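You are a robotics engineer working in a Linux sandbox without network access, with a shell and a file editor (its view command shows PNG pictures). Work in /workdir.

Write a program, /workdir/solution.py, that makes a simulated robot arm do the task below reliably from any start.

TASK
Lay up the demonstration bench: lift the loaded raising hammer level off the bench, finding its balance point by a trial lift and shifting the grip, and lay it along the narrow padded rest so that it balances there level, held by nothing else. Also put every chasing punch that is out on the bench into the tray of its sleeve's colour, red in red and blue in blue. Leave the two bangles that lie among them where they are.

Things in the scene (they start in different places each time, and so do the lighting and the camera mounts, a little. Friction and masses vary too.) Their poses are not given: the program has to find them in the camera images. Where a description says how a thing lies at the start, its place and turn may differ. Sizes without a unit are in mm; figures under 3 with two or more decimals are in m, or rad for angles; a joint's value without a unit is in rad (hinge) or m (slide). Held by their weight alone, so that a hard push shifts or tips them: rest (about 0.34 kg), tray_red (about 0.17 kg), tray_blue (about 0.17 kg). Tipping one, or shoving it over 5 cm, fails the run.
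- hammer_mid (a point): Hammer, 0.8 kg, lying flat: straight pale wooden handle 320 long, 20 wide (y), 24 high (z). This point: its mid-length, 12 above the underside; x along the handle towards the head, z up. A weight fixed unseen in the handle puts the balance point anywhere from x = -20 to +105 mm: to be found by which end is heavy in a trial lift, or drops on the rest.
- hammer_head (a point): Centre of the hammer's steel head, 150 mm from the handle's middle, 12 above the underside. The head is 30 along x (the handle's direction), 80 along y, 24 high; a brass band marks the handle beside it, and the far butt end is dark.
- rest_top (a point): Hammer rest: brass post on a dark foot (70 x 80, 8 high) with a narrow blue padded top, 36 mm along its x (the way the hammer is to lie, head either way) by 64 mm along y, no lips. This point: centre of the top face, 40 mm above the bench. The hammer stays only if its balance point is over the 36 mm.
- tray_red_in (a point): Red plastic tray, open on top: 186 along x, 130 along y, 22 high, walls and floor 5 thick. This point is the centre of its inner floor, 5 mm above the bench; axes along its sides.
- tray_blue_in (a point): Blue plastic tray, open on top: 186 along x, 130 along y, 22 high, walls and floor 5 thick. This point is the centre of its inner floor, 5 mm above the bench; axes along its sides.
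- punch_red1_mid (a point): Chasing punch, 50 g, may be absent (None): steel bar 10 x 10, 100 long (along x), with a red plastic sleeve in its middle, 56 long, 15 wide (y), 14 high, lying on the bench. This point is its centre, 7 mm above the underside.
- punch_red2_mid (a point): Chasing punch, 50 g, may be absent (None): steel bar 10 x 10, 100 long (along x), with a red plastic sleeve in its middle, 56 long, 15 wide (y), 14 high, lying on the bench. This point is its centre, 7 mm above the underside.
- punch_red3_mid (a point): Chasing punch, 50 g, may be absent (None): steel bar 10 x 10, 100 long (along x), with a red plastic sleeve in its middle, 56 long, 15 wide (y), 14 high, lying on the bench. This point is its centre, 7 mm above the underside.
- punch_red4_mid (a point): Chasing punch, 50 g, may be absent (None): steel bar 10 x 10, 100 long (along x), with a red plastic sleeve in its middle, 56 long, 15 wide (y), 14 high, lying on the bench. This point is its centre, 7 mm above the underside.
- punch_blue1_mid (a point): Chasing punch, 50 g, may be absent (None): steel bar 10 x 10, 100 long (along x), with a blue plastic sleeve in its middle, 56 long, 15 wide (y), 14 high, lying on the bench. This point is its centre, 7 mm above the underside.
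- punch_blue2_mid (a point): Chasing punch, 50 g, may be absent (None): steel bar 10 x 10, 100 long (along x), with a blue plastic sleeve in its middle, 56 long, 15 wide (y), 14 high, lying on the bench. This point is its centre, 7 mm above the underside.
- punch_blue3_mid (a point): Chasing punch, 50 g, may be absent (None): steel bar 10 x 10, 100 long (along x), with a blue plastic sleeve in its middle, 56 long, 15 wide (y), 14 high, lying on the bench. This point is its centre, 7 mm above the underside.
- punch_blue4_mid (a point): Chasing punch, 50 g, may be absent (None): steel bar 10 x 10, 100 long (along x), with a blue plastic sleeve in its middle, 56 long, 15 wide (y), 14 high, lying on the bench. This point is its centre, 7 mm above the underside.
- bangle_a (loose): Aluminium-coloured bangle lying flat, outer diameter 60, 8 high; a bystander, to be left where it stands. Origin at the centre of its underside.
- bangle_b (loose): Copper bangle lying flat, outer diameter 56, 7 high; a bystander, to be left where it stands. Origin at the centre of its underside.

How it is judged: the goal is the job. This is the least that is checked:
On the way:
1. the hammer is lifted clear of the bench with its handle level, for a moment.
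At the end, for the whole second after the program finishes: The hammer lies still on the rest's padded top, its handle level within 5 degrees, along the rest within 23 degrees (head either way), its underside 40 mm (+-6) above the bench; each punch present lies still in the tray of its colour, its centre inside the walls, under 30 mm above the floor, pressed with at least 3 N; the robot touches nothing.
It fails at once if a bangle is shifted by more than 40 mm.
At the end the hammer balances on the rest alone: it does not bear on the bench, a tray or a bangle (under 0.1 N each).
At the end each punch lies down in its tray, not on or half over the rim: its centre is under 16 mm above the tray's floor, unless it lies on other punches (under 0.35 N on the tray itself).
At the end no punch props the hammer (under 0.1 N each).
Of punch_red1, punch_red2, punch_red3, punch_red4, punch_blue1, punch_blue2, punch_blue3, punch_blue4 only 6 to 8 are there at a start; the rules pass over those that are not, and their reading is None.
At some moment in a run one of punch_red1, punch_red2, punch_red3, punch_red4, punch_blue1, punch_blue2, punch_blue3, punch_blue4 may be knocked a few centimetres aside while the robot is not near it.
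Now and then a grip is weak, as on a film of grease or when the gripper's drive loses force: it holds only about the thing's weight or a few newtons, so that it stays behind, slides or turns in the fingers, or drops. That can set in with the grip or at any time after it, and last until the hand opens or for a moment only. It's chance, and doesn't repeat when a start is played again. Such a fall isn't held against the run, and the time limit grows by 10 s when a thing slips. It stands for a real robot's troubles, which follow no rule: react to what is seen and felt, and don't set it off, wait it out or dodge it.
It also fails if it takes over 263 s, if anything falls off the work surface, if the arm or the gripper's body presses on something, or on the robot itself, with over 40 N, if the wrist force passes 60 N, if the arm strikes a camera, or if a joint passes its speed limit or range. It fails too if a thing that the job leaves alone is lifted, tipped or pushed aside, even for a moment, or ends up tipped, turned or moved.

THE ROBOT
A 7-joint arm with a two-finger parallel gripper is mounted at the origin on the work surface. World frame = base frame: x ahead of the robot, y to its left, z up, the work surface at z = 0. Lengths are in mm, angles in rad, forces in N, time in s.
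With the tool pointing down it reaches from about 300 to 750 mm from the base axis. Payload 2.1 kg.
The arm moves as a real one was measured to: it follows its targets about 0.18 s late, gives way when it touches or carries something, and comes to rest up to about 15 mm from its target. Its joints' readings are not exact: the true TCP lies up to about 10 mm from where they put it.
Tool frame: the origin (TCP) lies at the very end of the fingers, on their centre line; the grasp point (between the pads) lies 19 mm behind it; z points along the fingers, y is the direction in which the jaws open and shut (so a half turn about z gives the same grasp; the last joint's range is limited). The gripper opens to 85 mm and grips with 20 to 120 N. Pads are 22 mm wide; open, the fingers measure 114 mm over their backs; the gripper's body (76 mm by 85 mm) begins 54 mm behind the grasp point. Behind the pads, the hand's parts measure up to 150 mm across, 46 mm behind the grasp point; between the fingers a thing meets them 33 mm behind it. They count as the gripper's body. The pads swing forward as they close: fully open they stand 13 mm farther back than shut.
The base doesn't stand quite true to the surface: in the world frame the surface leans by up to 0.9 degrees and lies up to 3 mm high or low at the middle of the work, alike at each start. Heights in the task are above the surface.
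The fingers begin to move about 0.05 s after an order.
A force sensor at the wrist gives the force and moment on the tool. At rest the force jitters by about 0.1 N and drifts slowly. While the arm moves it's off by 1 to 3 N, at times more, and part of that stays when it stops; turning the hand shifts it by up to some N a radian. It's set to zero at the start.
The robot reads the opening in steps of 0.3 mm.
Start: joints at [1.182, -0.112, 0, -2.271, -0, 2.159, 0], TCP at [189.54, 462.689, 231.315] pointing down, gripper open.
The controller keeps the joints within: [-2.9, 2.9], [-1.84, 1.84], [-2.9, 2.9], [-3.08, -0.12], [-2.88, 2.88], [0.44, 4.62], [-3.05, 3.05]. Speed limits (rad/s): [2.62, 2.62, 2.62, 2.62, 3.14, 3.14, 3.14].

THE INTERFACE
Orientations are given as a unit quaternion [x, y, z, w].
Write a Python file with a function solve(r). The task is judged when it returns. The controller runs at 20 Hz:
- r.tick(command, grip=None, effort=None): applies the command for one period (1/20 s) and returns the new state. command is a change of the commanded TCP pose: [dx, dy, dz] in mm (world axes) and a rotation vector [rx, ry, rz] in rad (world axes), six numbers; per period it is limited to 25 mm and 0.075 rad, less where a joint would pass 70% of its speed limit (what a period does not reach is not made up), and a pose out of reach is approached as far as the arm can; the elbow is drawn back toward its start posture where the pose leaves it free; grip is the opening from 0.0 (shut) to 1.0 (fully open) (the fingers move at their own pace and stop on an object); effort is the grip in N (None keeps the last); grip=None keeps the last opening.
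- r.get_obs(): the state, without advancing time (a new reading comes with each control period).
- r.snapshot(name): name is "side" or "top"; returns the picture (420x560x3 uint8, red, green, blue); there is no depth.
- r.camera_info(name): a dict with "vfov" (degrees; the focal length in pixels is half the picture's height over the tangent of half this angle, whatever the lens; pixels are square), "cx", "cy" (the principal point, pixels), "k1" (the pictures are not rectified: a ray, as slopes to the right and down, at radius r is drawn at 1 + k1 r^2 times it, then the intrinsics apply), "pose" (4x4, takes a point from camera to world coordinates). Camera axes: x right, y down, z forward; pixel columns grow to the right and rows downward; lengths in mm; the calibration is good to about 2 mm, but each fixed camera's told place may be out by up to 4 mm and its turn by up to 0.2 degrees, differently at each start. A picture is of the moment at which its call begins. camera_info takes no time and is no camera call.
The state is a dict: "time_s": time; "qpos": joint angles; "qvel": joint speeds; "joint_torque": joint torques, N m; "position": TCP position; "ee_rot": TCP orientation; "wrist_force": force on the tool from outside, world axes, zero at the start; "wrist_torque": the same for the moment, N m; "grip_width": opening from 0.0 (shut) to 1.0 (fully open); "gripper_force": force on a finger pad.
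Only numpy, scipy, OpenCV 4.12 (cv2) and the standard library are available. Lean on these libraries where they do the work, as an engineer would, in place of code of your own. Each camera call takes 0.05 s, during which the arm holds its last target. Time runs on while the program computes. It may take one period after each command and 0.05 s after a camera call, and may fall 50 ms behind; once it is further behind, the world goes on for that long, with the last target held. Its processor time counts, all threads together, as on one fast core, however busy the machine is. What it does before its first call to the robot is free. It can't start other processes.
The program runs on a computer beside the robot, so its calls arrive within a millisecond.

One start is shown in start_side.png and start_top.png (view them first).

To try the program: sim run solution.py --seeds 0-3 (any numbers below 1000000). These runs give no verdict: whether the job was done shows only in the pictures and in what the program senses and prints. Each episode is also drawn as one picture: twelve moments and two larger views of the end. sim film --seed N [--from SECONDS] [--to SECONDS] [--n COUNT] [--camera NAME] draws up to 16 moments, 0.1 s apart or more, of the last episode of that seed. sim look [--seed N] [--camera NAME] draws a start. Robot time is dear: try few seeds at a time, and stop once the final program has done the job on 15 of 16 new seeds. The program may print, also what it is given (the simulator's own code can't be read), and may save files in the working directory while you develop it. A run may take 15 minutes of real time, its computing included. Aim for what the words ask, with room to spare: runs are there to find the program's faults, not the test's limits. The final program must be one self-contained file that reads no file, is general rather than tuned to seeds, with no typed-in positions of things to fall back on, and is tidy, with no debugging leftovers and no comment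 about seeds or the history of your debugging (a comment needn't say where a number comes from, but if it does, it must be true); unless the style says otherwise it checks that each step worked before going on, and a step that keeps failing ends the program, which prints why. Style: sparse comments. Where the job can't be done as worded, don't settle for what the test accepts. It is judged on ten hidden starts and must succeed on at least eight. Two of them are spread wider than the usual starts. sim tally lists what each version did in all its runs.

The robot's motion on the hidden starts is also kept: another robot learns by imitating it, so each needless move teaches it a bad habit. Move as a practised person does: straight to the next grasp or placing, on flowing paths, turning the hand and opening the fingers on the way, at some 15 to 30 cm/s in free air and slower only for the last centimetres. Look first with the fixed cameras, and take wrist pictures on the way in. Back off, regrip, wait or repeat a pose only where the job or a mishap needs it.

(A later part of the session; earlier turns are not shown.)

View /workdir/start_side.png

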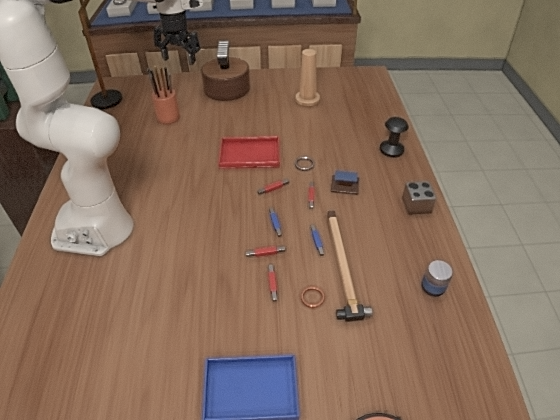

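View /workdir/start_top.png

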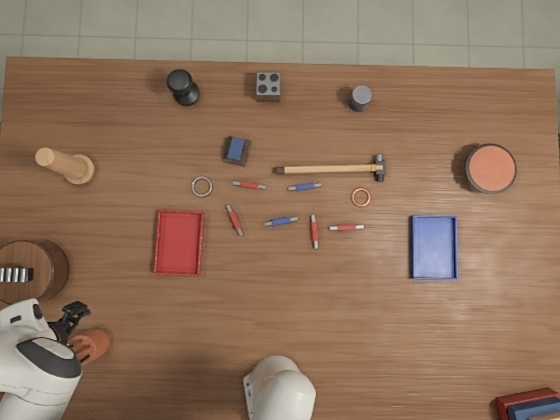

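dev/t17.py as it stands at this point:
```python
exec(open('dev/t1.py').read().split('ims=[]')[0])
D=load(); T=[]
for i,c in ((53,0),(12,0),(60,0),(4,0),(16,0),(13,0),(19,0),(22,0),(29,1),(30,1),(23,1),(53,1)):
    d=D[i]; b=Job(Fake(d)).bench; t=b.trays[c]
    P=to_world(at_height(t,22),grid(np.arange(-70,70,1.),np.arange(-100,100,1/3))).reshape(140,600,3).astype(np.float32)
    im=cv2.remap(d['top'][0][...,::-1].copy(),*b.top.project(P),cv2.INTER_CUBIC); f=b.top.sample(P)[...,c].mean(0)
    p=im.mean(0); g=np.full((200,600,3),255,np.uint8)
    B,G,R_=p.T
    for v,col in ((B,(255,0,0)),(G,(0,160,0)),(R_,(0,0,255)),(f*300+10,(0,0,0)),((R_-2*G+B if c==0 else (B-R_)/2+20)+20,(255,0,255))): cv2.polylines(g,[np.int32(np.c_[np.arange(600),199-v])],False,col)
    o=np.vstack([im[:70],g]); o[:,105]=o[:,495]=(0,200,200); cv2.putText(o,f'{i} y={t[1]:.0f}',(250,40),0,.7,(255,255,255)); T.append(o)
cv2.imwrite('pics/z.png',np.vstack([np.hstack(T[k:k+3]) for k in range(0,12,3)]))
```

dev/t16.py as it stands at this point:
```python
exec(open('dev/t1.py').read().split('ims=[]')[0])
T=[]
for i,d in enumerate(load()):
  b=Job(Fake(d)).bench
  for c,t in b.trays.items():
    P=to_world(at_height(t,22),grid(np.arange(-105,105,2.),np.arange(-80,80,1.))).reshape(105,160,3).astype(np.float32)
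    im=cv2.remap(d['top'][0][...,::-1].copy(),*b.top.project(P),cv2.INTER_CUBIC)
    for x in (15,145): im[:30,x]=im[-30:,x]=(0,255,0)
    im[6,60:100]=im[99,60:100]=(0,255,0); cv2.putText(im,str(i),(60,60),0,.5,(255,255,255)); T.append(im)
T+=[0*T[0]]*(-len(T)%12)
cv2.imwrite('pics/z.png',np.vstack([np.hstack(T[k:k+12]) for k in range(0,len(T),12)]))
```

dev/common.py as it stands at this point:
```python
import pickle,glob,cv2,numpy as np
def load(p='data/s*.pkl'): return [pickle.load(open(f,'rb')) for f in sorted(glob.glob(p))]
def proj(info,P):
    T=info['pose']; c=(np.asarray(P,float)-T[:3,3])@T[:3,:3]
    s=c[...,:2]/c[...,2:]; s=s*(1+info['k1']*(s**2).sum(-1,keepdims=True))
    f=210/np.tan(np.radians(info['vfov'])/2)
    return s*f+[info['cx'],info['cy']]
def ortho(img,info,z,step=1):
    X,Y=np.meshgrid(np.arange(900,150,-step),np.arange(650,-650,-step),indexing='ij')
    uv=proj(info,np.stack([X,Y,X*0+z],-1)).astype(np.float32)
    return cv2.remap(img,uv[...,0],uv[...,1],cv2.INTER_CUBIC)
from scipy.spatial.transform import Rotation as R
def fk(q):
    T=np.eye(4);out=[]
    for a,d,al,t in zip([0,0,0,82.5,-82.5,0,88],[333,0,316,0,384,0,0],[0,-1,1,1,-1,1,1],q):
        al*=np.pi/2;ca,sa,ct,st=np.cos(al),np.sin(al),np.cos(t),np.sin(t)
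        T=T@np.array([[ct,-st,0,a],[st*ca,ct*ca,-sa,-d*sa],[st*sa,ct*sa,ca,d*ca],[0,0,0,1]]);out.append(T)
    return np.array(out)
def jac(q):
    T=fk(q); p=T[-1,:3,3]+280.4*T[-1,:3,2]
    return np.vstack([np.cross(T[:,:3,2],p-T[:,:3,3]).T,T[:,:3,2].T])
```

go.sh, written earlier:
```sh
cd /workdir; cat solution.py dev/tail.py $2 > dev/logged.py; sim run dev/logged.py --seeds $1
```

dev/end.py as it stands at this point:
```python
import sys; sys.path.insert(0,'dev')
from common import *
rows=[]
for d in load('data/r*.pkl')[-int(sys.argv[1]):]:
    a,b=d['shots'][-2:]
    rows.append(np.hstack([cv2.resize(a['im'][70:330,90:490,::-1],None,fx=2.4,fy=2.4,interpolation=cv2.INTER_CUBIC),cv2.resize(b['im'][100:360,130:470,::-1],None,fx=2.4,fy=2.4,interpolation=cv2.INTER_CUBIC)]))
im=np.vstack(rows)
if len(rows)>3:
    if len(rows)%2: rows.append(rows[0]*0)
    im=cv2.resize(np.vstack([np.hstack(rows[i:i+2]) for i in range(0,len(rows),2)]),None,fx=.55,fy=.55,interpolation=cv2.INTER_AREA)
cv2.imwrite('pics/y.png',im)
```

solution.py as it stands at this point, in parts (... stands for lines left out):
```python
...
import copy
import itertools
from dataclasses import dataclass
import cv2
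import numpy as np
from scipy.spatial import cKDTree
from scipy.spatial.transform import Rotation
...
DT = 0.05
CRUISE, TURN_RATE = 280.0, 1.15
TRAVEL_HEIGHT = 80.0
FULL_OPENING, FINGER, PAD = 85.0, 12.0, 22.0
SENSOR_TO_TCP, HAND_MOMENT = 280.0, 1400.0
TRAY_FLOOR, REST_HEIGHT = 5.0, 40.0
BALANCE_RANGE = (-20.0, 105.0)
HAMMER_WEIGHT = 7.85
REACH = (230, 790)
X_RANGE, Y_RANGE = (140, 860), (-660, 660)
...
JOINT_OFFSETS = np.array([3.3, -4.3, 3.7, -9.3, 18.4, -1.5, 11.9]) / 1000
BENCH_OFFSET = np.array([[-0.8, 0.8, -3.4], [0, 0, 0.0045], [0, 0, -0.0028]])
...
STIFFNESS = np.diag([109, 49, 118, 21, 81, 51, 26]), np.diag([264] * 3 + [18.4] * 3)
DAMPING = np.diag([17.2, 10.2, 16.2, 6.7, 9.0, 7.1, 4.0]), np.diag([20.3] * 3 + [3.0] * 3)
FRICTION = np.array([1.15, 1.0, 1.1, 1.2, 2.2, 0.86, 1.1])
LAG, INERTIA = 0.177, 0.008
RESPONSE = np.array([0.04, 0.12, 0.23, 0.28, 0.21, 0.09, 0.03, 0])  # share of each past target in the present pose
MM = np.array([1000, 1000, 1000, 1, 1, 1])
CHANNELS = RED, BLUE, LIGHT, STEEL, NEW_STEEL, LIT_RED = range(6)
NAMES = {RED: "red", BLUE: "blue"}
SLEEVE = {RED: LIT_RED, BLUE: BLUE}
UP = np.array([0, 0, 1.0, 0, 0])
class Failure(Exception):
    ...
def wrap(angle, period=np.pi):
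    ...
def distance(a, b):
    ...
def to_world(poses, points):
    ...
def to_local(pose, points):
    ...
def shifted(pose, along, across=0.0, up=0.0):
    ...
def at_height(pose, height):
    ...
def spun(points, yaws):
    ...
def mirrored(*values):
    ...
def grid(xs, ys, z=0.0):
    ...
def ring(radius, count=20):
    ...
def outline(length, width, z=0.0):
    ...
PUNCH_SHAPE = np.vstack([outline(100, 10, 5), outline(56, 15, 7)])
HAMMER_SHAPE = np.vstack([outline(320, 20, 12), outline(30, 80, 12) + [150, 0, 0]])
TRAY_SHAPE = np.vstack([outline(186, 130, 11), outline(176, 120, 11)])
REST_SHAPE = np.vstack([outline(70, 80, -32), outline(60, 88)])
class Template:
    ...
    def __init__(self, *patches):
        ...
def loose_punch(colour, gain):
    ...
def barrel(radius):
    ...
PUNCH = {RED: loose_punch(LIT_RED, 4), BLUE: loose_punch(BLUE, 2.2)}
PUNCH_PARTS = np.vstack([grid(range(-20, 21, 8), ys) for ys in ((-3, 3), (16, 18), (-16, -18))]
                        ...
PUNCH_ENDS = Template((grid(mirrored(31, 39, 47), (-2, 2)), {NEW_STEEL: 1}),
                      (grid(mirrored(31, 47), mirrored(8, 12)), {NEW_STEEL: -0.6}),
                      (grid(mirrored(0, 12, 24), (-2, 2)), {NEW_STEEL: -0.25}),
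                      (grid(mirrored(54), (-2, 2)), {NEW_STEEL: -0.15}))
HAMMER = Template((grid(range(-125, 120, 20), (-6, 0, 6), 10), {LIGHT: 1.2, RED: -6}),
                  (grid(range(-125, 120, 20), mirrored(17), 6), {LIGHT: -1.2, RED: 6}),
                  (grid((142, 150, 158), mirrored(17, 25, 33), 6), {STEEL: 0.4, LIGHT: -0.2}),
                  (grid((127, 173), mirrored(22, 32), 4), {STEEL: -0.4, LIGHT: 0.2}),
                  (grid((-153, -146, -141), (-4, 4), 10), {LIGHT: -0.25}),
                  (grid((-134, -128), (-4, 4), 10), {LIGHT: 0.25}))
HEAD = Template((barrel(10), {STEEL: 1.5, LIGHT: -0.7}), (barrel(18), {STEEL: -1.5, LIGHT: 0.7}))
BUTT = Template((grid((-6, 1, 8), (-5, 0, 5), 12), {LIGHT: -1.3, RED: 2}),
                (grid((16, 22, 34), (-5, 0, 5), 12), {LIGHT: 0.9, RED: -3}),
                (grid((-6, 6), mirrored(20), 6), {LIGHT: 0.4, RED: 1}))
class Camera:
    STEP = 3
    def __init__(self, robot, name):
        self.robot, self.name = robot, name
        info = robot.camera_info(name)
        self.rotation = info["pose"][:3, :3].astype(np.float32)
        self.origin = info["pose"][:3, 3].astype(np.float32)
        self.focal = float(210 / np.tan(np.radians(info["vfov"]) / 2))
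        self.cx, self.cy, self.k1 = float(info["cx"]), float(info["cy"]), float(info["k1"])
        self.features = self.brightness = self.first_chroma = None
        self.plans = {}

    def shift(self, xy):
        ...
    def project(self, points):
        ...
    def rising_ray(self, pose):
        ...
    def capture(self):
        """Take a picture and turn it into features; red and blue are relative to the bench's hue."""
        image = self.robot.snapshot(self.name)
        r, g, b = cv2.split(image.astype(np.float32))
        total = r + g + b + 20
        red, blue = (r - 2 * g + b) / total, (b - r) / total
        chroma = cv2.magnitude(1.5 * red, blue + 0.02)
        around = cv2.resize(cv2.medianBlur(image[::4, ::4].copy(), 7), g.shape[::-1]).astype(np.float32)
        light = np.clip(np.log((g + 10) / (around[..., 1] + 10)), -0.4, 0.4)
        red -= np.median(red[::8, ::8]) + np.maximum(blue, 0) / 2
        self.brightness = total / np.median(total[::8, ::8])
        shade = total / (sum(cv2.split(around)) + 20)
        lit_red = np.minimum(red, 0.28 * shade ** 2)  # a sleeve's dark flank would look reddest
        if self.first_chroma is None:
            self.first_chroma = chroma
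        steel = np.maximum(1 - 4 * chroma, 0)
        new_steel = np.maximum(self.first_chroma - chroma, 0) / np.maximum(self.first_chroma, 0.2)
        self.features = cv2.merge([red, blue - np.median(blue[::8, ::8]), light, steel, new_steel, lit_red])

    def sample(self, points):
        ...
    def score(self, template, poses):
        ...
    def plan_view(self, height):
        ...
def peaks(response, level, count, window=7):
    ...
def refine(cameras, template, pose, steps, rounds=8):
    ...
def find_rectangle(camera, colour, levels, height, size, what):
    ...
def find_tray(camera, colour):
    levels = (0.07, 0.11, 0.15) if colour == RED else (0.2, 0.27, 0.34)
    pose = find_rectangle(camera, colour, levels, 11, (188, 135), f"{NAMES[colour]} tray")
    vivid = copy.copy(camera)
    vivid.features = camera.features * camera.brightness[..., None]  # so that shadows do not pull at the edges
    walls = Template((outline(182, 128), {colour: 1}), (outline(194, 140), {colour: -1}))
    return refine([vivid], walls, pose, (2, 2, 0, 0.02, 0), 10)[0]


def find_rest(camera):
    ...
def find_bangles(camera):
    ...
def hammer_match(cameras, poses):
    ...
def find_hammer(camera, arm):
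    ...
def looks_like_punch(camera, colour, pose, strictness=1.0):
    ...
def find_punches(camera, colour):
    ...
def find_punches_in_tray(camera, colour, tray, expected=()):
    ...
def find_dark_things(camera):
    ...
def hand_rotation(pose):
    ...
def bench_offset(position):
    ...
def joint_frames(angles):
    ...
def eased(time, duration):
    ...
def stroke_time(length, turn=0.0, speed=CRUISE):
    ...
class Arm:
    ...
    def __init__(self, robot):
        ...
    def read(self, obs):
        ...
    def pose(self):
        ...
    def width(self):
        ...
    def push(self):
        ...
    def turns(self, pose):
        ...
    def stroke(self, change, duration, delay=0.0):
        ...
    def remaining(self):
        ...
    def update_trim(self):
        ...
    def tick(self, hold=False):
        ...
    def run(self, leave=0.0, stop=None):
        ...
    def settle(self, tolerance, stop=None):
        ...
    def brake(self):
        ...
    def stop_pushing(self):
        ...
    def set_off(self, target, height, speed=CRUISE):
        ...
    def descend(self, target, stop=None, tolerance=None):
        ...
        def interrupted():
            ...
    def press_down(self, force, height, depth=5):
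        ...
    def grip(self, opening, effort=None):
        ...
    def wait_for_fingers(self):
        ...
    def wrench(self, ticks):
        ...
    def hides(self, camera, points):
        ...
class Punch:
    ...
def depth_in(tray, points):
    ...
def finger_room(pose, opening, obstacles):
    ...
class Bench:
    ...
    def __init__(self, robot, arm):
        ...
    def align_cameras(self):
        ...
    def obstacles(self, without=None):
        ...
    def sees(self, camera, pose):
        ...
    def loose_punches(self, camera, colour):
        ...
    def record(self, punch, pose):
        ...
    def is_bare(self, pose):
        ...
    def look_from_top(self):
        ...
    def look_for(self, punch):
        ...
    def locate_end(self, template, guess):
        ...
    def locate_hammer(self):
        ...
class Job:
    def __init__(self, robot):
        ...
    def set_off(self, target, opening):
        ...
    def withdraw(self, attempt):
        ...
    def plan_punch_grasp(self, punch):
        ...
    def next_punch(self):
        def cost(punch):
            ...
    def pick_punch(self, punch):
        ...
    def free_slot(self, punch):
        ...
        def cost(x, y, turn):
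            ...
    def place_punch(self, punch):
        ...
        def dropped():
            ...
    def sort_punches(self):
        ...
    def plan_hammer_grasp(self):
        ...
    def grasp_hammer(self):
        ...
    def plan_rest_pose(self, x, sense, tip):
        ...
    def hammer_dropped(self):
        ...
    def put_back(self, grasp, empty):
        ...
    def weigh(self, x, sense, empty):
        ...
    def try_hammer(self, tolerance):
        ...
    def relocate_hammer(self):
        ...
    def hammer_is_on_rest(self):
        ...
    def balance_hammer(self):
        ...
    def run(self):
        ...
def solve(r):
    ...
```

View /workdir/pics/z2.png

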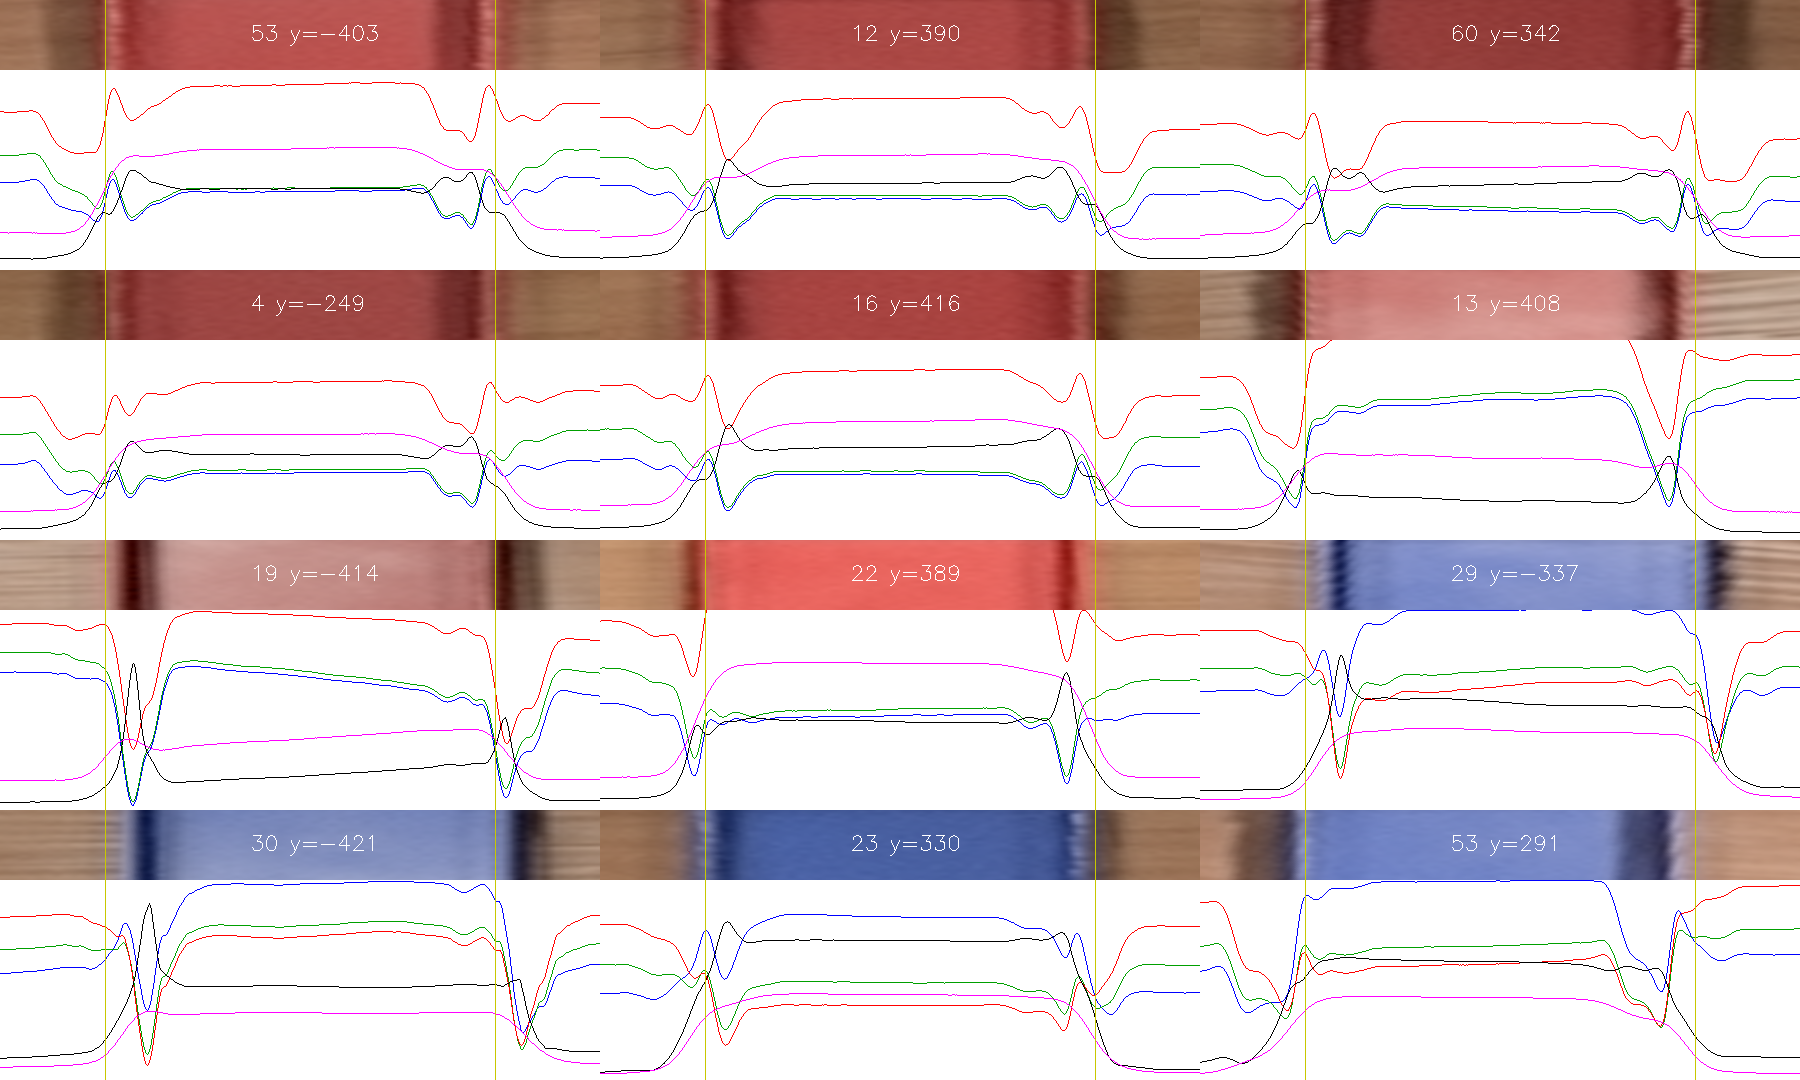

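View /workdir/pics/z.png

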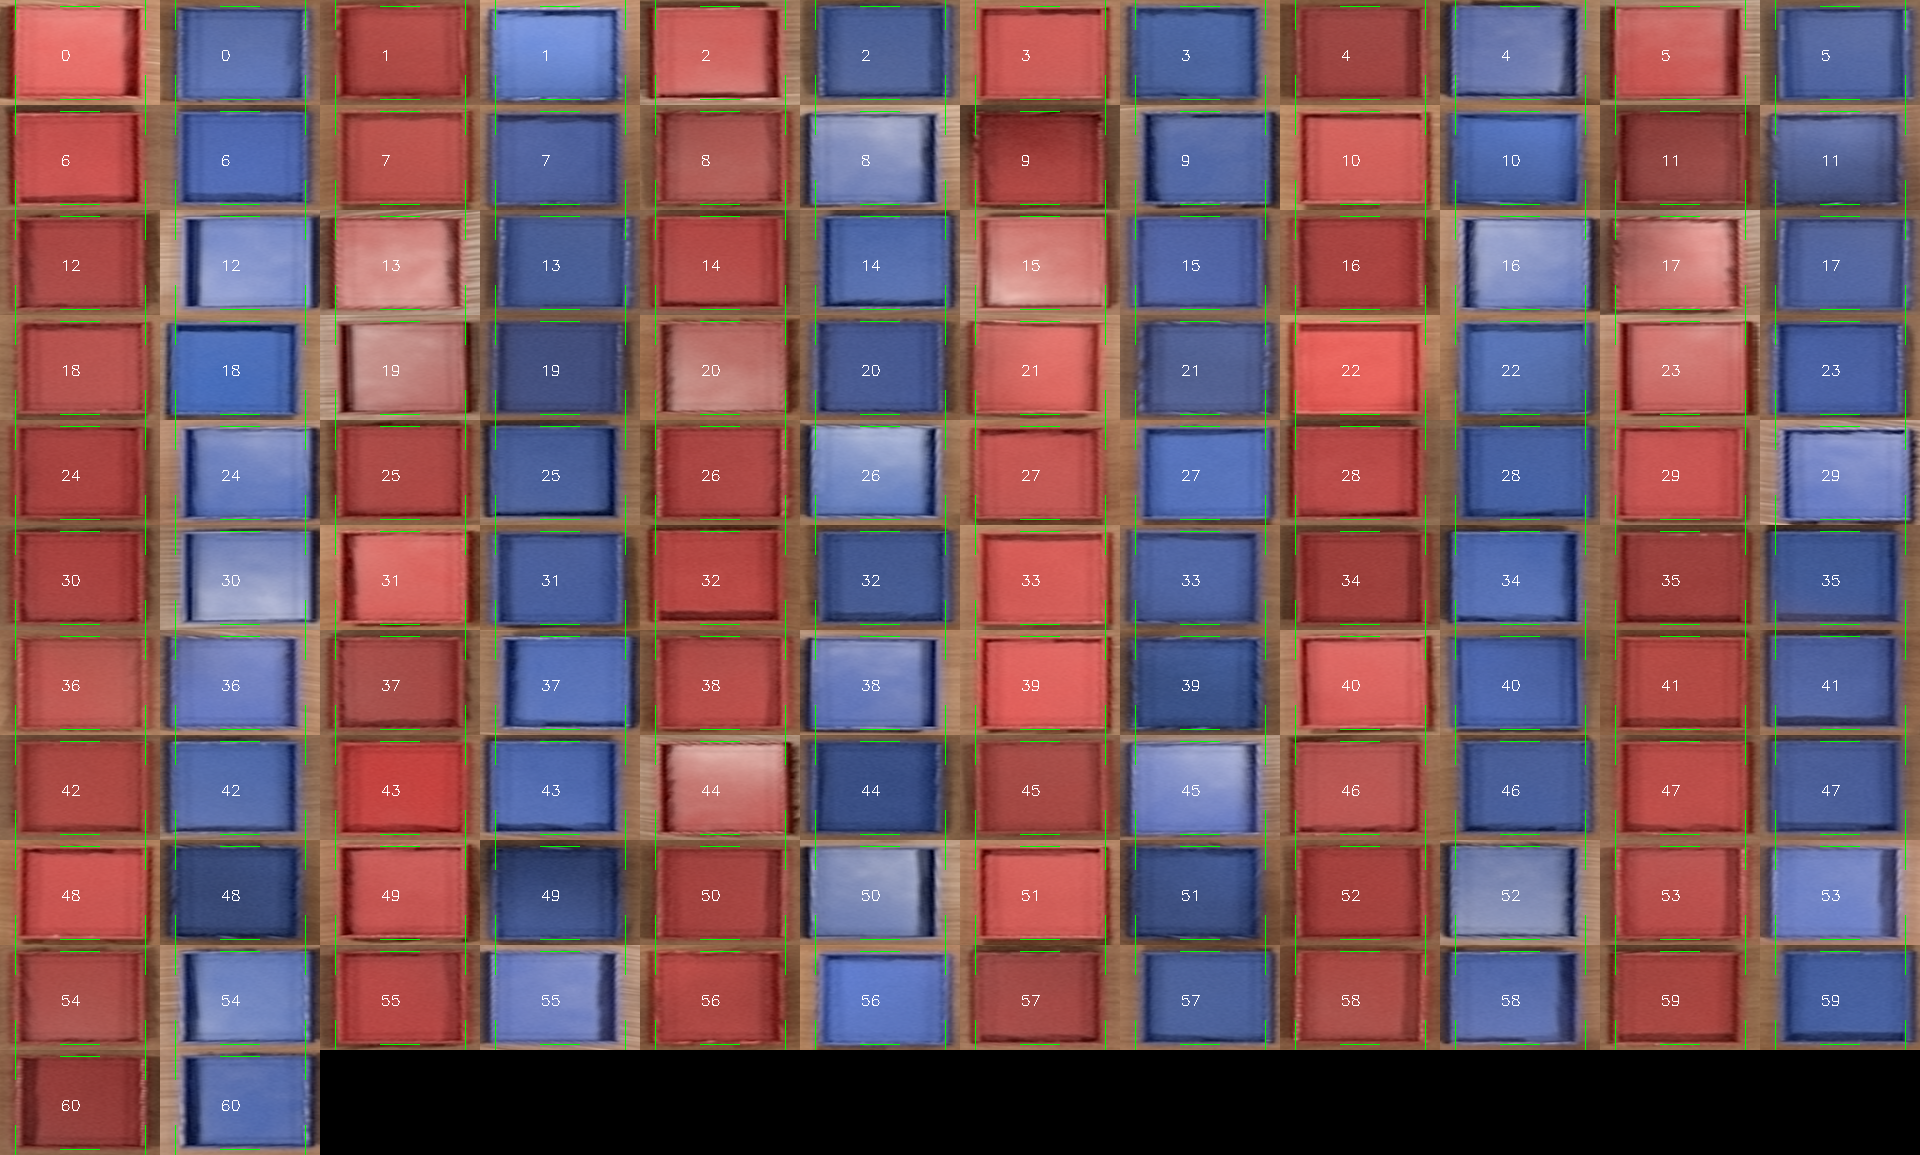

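```bash
cd /workdir; python3 - <<'E'
s=open('solution.py').read()
s=s.replace('''    vivid = copy.copy(camera)
    vivid.features = camera.features * camera.brightness[..., None]  # so that shadows do not pull at the edges
''','''    vivid = copy.copy(camera)  # colour not divided by brightness, so that shadows do not pull at the edges
    vivid.features = (camera.features + camera.bench_hue) * camera.brightness[..., None]
''')
s=s.replace('''        red -= np.median(red[::8, ::8]) + np.maximum(blue, 0) / 2
''','''        self.bench_hue[[RED, BLUE]] = np.median(red[::8, ::8]), np.median(blue[::8, ::8])
        red -= self.bench_hue[RED] + np.maximum(blue, 0) / 2
''')
s=s.replace("blue - np.median(blue[::8, ::8]), light","blue - self.bench_hue[BLUE], light")
s=s.replace('''        self.plans = {}
''','''        self.bench_hue = np.zeros(len(CHANNELS), np.float32)
        self.plans = {}
''')
open('solution.py','w').write(s)
E
export OMP_NUM_THREADS=1; python3 dev/t17.py; cp pics/z.png pics/z2.png; python3 dev/t16.py
```

View /workdir/pics/z2.png

View /workdir/pics/z.png

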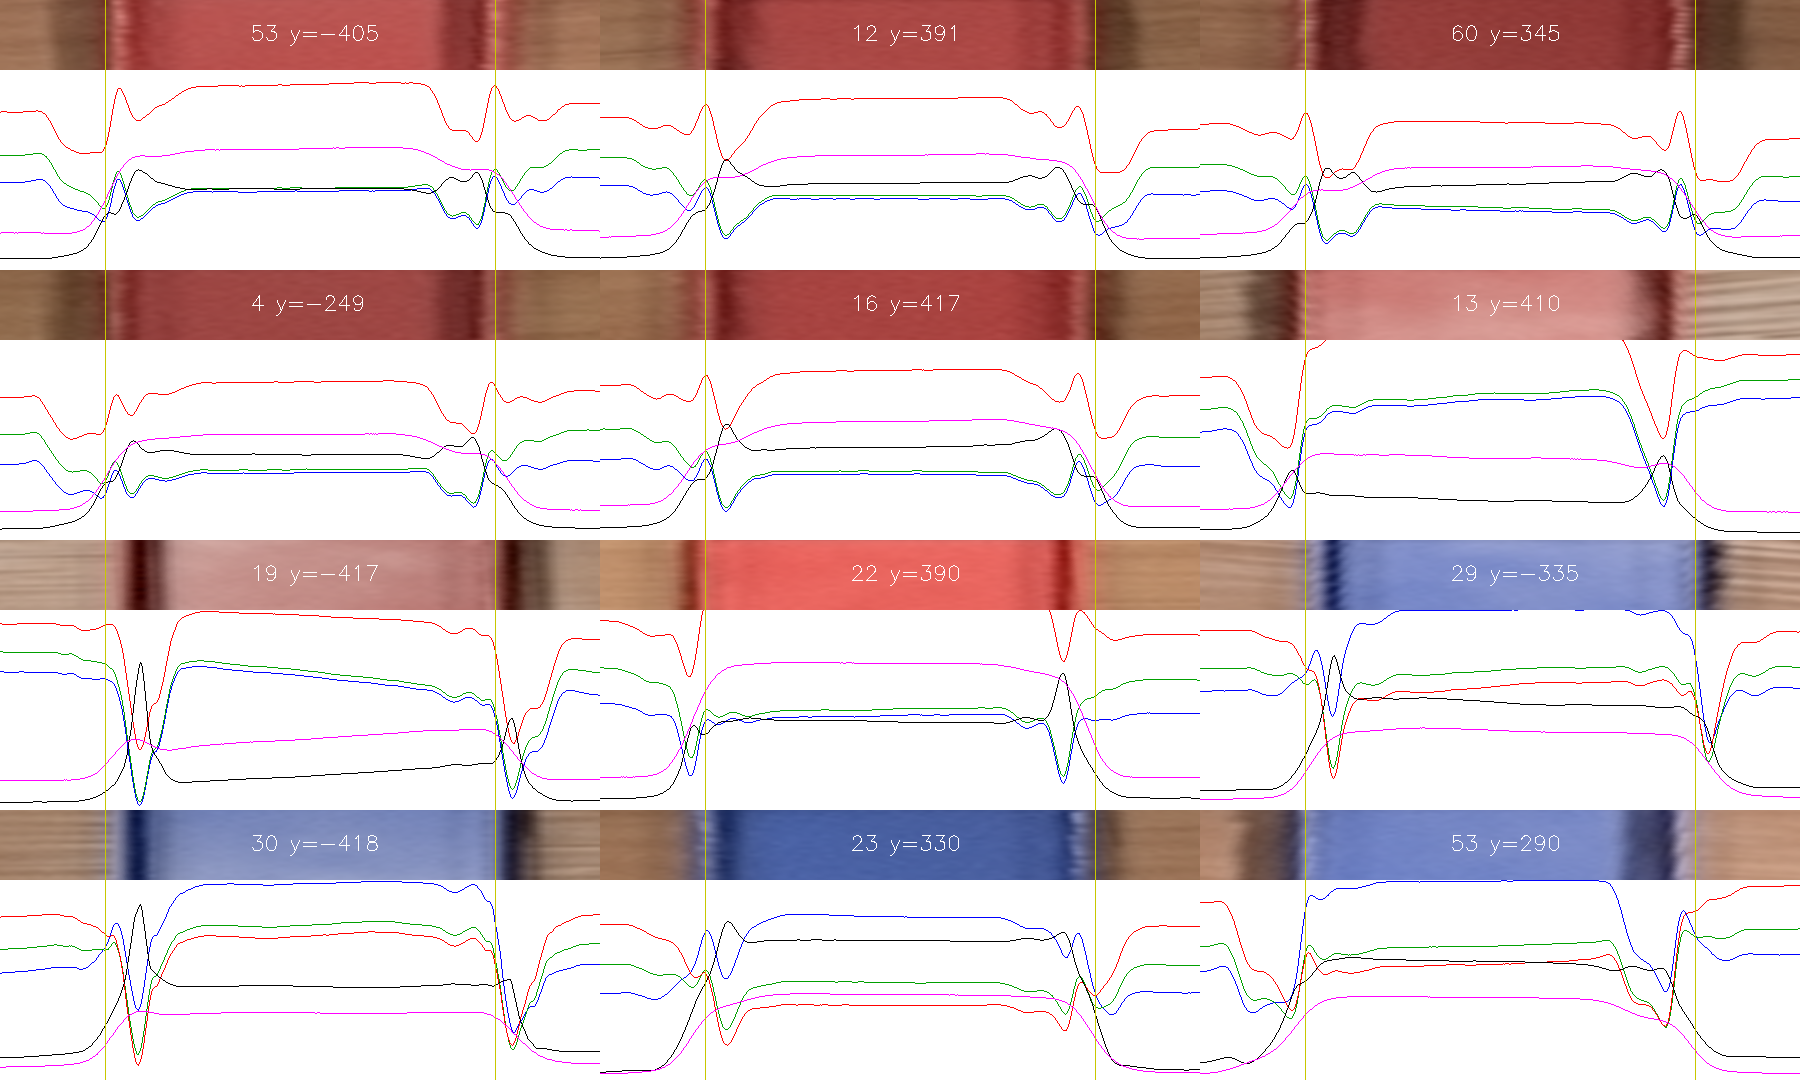

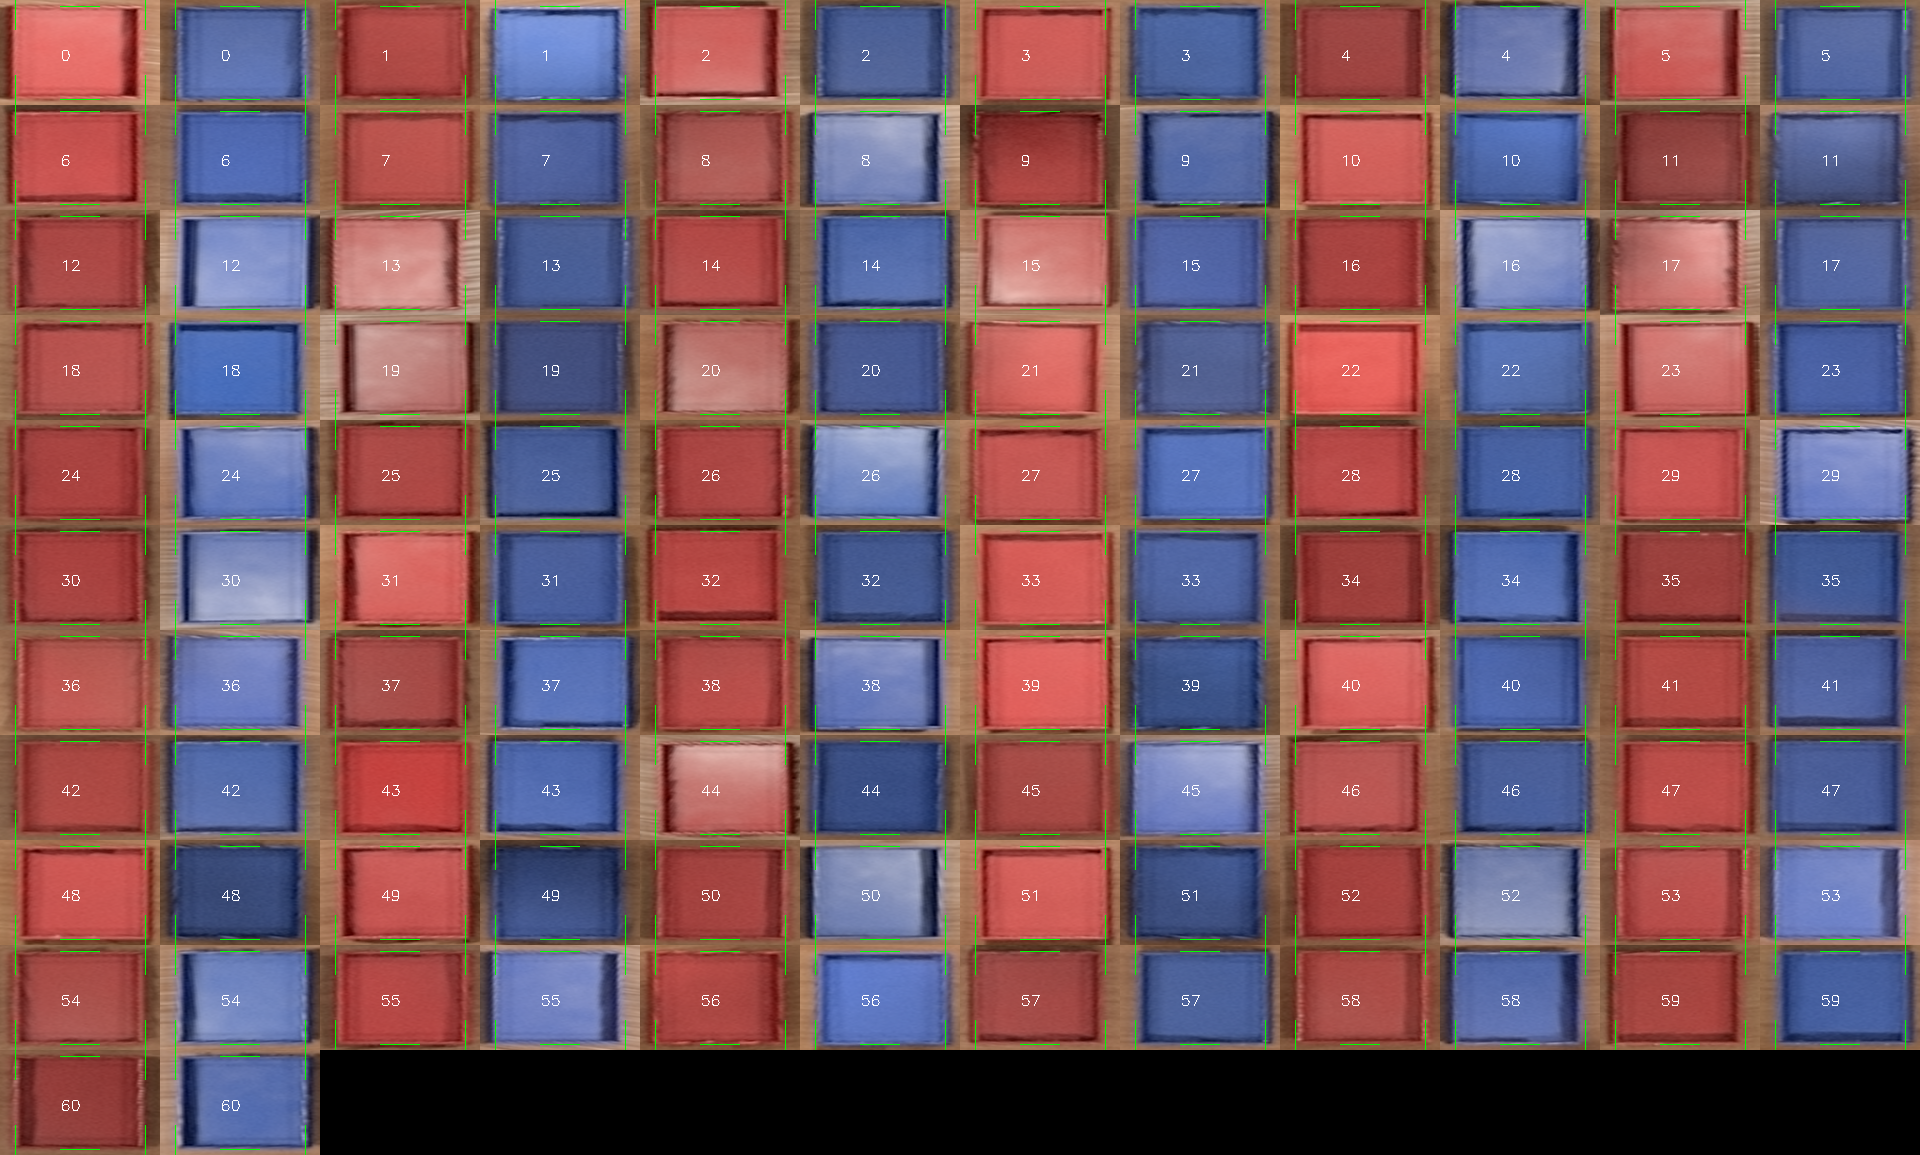

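```bash
cd /workdir; sed -i 's/outline(182, 128), {colour: 1}), (outline(194, 140)/outline(182, 128, 4), {colour: 1}), (outline(194, 140, 4)/' solution.py
cat > dev/f2.py <<'E'

_bi=Bench.__init__
def _b(self,*a):
    _bi(self,*a); self.trays[RED]=shifted(self.trays[RED],0,12); self.trays[BLUE]=shifted(self.trays[BLUE],0,-13)
Bench.__init__=_b
_pp=Job.place_punch; _N=[0]
def _place(self,p):
    _pp(self,p); print('placed',p.colour,p.state,p.pose); _N[0]+=1
    if _N[0]==LIMIT: self.withdraw(1); raise Failure('enough')
Job.place_punch=_place
LIMIT=4
E
sh dev/go.sh 230 dev/f2.py | grep -v drawn; cat > dev/t18.py <<'E'
import sys; sys.path.insert(0,'dev'); sys.path.insert(0,'.')
from common import *; from solution import *
np.set_printoptions(precision=1,suppress=True,linewidth=200)
d=load('data/r*.pkl')[-1]; L=d['log']
for i in range(1,len(L)):
    if abs(L[i]['g']*85-24)<.1 and L[i-1]['g']==0:
        print()
        for l in L[i-int(sys.argv[1]):i+1]:
            ax=Rotation.from_quat(l['ee_rot']).apply([0,0,1]); m=1000*l['wrist_torque']-np.cross(280*ax,l['wrist_force']); y=l['pose'][3]
            print(round(l['time_s'],2),l['pose'][:3],l['ref'][2].round(1),l['wrist_force'],'M',round(m[:2]@[-np.sin(y),np.cos(y)]),round(1000*l['wrist_torque'][:2]@[-np.sin(y),np.cos(y)]))
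E
python3 dev/t18.py 22; python3 dev/end.py 1
```

View /workdir/pics/y.png

```text
seed 230: ran (33.8 s, 0.3 s of it while the program computed)
  peaks (forces smoothed over 0.04 s; joint_speed as a share of its limit): {'wrist_N': 19.27, 'joint_speed': 0.49}
  printed:
    [7.8] placed 1 doubtful [ 403.81 -353.81   12.      1.49    0.  ]
    [15.8] placed 0 doubtful [367.9  348.77  12.    -1.45  -0.  ]
    [23.5] placed 1 stowed [ 475.57 -359.78   12.      1.49    0.  ]
    [30.6] placed 0 doubtful [439.34 357.73  12.    -1.45  -0.  ]
    [32.4] stopped: enough
    [(0, 'out', 0), (0, 'doubtful', 1), (0, 'out', 0), (0, 'stowed', 1), (1, 'out', 0), (1, 'stowed', 1), (1, 'stowed', 1), (1, 'out', 0)] balance 42 hammer [657.7  244.09  12.     4.84   0.  ] on pad [299.71  -9.12]
1 run

6.6 [ 401.4 -354.7   45.7] 23.0 [ 0.8 -1.2  0.1] M -259 60
6.65 [ 401.3 -355.1   40.2] 19.8 [ 0.9 -0.9 -0.1] M -196 46
6.7 [ 401.1 -355.1   35.1] 16.7 [ 0.3 -0.7 -0.1] M -153 45
6.75 [ 400.9 -355.    30.4] 14.0 [-0.7 -1.1 -0.7] M -275 50
6.8 [ 400.7 -354.8   26.2] 12.0 [-1.1  1.3  6.5] M 174 -141
6.85 [ 400.6 -354.7   22.5] 10.6 [-1.9  2.6  9.2] M 652 15
6.9 [ 401.6 -355.1   21. ] 9.9 [-1.8  2.5  8. ] M 542 -89
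6.95 [ 403.  -355.7   21.2] 9.6 [-1.7  1.8  6.6] M 478 43
7.0 [ 404.1 -356.2   21.6] 9.6 [-1.6  1.5  7.4] M 444 95
7.05 [ 404.5 -356.3   21.5] 8.7 [-2.3  1.7  9.3] M 488 88
7.1 [ 404.6 -356.3   21.3] 7.8 [-2.1  1.9 10.3] M 479 43
7.15 [ 404.8 -356.3   21.1] 6.9 [-2.9  2.4 10.9] M 665 107
7.2 [ 405.3 -356.5   21. ] 6.0 [-1.2  1.5 10.2] M 518 157
7.25 [ 405.8 -356.6   20.9] 5.1 [-2.6  1.7 10.9] M 579 193
7.3 [ 406.4 -356.7   20.6] 4.2 [-2.   2.  10.5] M 520 44
7.35 [ 406.7 -356.7   20. ] 3.3 [-1.7  1.  11.2] M 563 353
7.4 [ 407.1 -356.8   19.3] 2.4 [-1.7  1.3 10.4] M 450 154
7.45 [ 407.3 -356.7   18.3] 1.5 [-1.7  1.1 11.1] M 595 380
7.5 [ 407.5 -356.6   17.2] 0.6 [-1.6  0.9 11.1] M 456 293
7.55 [ 407.4 -356.4   16. ] -0.3 [-1.5  1.4 10.4] M 578 261
7.6 [ 407.5 -356.3   14.7] -1.2 [-0.1  2.2 10.8] M 550 -10
7.65 [ 407.5 -356.3   13.6] -2.1 [-4.2  4.2 20.5] M 627 -361
7.7 [ 407.6 -356.2   12.7] 12.7 [-4.3  4.9 20.9] M 616 -583

14.65 [366.5 347.9  52.4] 26.8 [ 0.1 -1.1  0.4] M 384 60
14.7 [366.4 348.9  46.6] 23.6 [ 0.6 -0.7  0.1] M 267 50
14.75 [366.3 349.5  41. ] 20.4 [ 0.7 -1.1 -0.1] M 382 49
14.8 [366.1 349.9  35.9] 17.4 [ 0.9 -0.1 -1.5] M 109 38
14.85 [366.  350.   31.3] 14.8 [ 0.4 -0.3 -1. ] M 141 33
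14.9 [365.8 350.2  27.2] 12.8 [-0.2 -1.5  4.5] M 341 -69
14.95 [365.7 350.2  23.5] 11.5 [-1.4 -3.9 11.1] M 923 -110
15.0 [366.5 350.8  21.8] 10.9 [-1.4 -3.2 10.1] M 719 -124
15.05 [367.8 351.5  22.1] 10.7 [-1.  -2.7  7.8] M 717 15
15.1 [368.8 352.1  22.4] 10.7 [-1.4 -2.5  8. ] M 704 49
15.15 [369.1 352.2  22.4] 9.8 [-1.5 -2.7  9.6] M 720 12
15.2 [369.1 352.2  22.3] 8.9 [-2.4 -3.  10.2] M 809 46
15.25 [369.2 352.2  22.2] 8.0 [-1.9 -3.2 10.9] M 834 3
15.3 [369.4 352.3  22.1] 7.1 [-2.4 -2.9 12. ] M 738 16
15.35 [369.8 352.3  22. ] 6.2 [ 0.2 -1.3 11.2] M 590 220
15.4 [370.3 352.5  21.8] 5.3 [-1.7 -3.  11.6] M 969 194
15.45 [370.8 352.6  21.5] 4.4 [-0.7 -3.4 10.7] M 839 -69
15.5 [371.1 352.8  20.9] 3.5 [-1.  -2.5 11.3] M 929 259
15.55 [371.3 352.7  20. ] 2.6 [-1.1 -1.8 11.8] M 736 270
15.6 [371.4 352.5  18.8] 1.7 [-0.3 -2.3 11.6] M 677 54
15.65 [371.5 352.2  17.5] 0.8 [-0.2 -3.  11.6] M 957 124
15.7 [371.5 351.9  16.1] -0.1 [-1.1 -3.2 13.5] M 956 104
15.75 [371.5 351.7  14.8] 14.8 [-3.9 -5.6 19.8] M 945 -467

22.3 [ 470.4 -380.4   62.7] 32.9 [ 0.8  1.7 -1.2] M 597 101
22.35 [ 470.4 -382.4   57.2] 29.6 [0.6 0.9 0.3] M 351 76
22.4 [ 470.6 -383.8   51.7] 26.6 [1.5 0.5 0.4] M 252 89
22.45 [ 470.8 -384.8   46.2] 23.5 [ 0.1 -1.  -0.7] M -190 75
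22.5 [ 470.9 -385.2   41. ] 20.2 [-0.7 -0.8 -0.6] M -148 75
22.55 [ 470.9 -385.3   36.2] 17.2 [ 0.1 -0.3 -0.8] M -29 61
22.6 [ 471.  -385.2   31.7] 14.6 [-0.3 -0.4 -0.5] M -61 62
22.65 [ 470.9 -385.    27.7] 12.6 [-0.4  0.8  0.2] M 240 29
22.7 [ 471.  -384.9   24. ] 11.3 [-0.9  0.5 -0.8] M 167 49
22.75 [ 471.  -384.6   20.8] 10.6 [ 0.   0.4 -0.2] M 172 55
22.8 [ 471.1 -384.4   18.1] 10.4 [-0.1 -0.  -1. ] M 45 54
22.85 [ 471.1 -384.4   15.9] 10.4 [ 0.2  0.1 -0. ] M 95 57
22.9 [ 471.2 -384.3   14.1] 9.5 [-0.5  0.1 -0.4] M 76 60
22.95 [ 471.3 -384.3   12.8] 8.6 [-1.   0.7 -0. ] M 247 61
23.0 [ 471.5 -384.2   11.9] 7.7 [-0.6  0.2 -0.3] M 90 45
23.05 [ 471.6 -384.1   11.1] 6.8 [-0.8  0.4 -0.6] M 171 66
23.1 [ 471.9 -384.    10.3] 5.9 [-0.1 -0.1 -0.6] M 14 56
23.15 [ 472.2 -384.     9.6] 5.0 [-0.4 -0.  -0.1] M 37 56
23.2 [ 472.3 -384.     8.8] 4.1 [-0.8  0.3  1.2] M 54 -11
23.25 [ 472.6 -384.1    8.7] 3.2 [-0.8  0.5  2. ] M 77 -43
23.3 [ 473.  -384.3    8.7] 2.3 [-0.9  0.4  2.3] M 84 -1
23.35 [ 473.1 -384.3    8.7] 1.4 [-1.6  0.7  4. ] M 70 -73
23.4 [ 473.2 -384.3    8.6] 8.6 [-1.6  1.1  4.6] M 148 -99

29.4 [437.4 340.   76. ] 49.6 [-0.7 -0.8 -0.7] M 284 106
29.45 [437.1 345.4  72.5] 42.8 [-0.3 -0.1 -0. ] M 118 92
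29.5 [436.7 349.4  67.9] 37.1 [-0.1  0.4 -0.3] M -32 85
29.55 [436.6 352.5  62.7] 32.8 [-0.3 -0.5 -1.6] M 208 82
29.6 [436.7 354.9  57.1] 29.5 [-0.6 -0.1 -1.2] M 83 69
29.65 [437.  356.7  51.3] 26.5 [-0.1 -0.5 -1.6] M 201 67
29.7 [437.1 357.8  45.6] 23.4 [-0.1  0.2 -0.9] M -2 58
29.75 [437.2 358.5  40.3] 20.1 [ 0.3 -1.3 -1. ] M 410 49
29.8 [437.2 358.8  35.5] 17.1 [ 0.2 -0.9 -0.5] M 324 55
29.85 [437.2 359.   31. ] 14.5 [ 0.7  0.4 -1.8] M -35 46
29.9 [437.2 359.   26.9] 12.5 [ 0.4 -1.4  2.9] M 383 -24
29.95 [437.1 359.1  23.3] 11.2 [-1.9 -2.9 10.2] M 701 -57
30.0 [437.9 359.4  21.6] 10.5 [-1.1 -2.   9.1] M 519 -10
30.05 [439. 360.  22.] 10.2 [-0.5 -1.3  5.4] M 481 139
30.1 [439.9 360.3  22.5] 10.2 [-0.9 -1.6  6. ] M 490 75
30.15 [440.  360.4  22.3] 9.3 [-1.5 -2.   8. ] M 597 73
30.2 [440.  360.3  22. ] 8.4 [-2.3 -2.7  9. ] M 738 43
30.25 [440.1 360.3  21.9] 7.5 [-2.2 -2.4  9.9] M 656 52
30.3 [440.3 360.3  21.8] 6.6 [-1.7 -2.9 10.2] M 803 40
30.35 [440.6 360.4  21.7] 5.7 [-2.2 -3.1 11. ] M 857 52
30.4 [440.9 360.5  21.6] 4.8 [-0.2 -2.5 10.2] M 880 183
30.45 [441.2 360.5  21.4] 3.9 [-1.3 -2.1 11.6] M 761 209
30.5 [441.7 360.6  21.2] 21.2 [-1.2 -2.8 10.7] M 770 32
```

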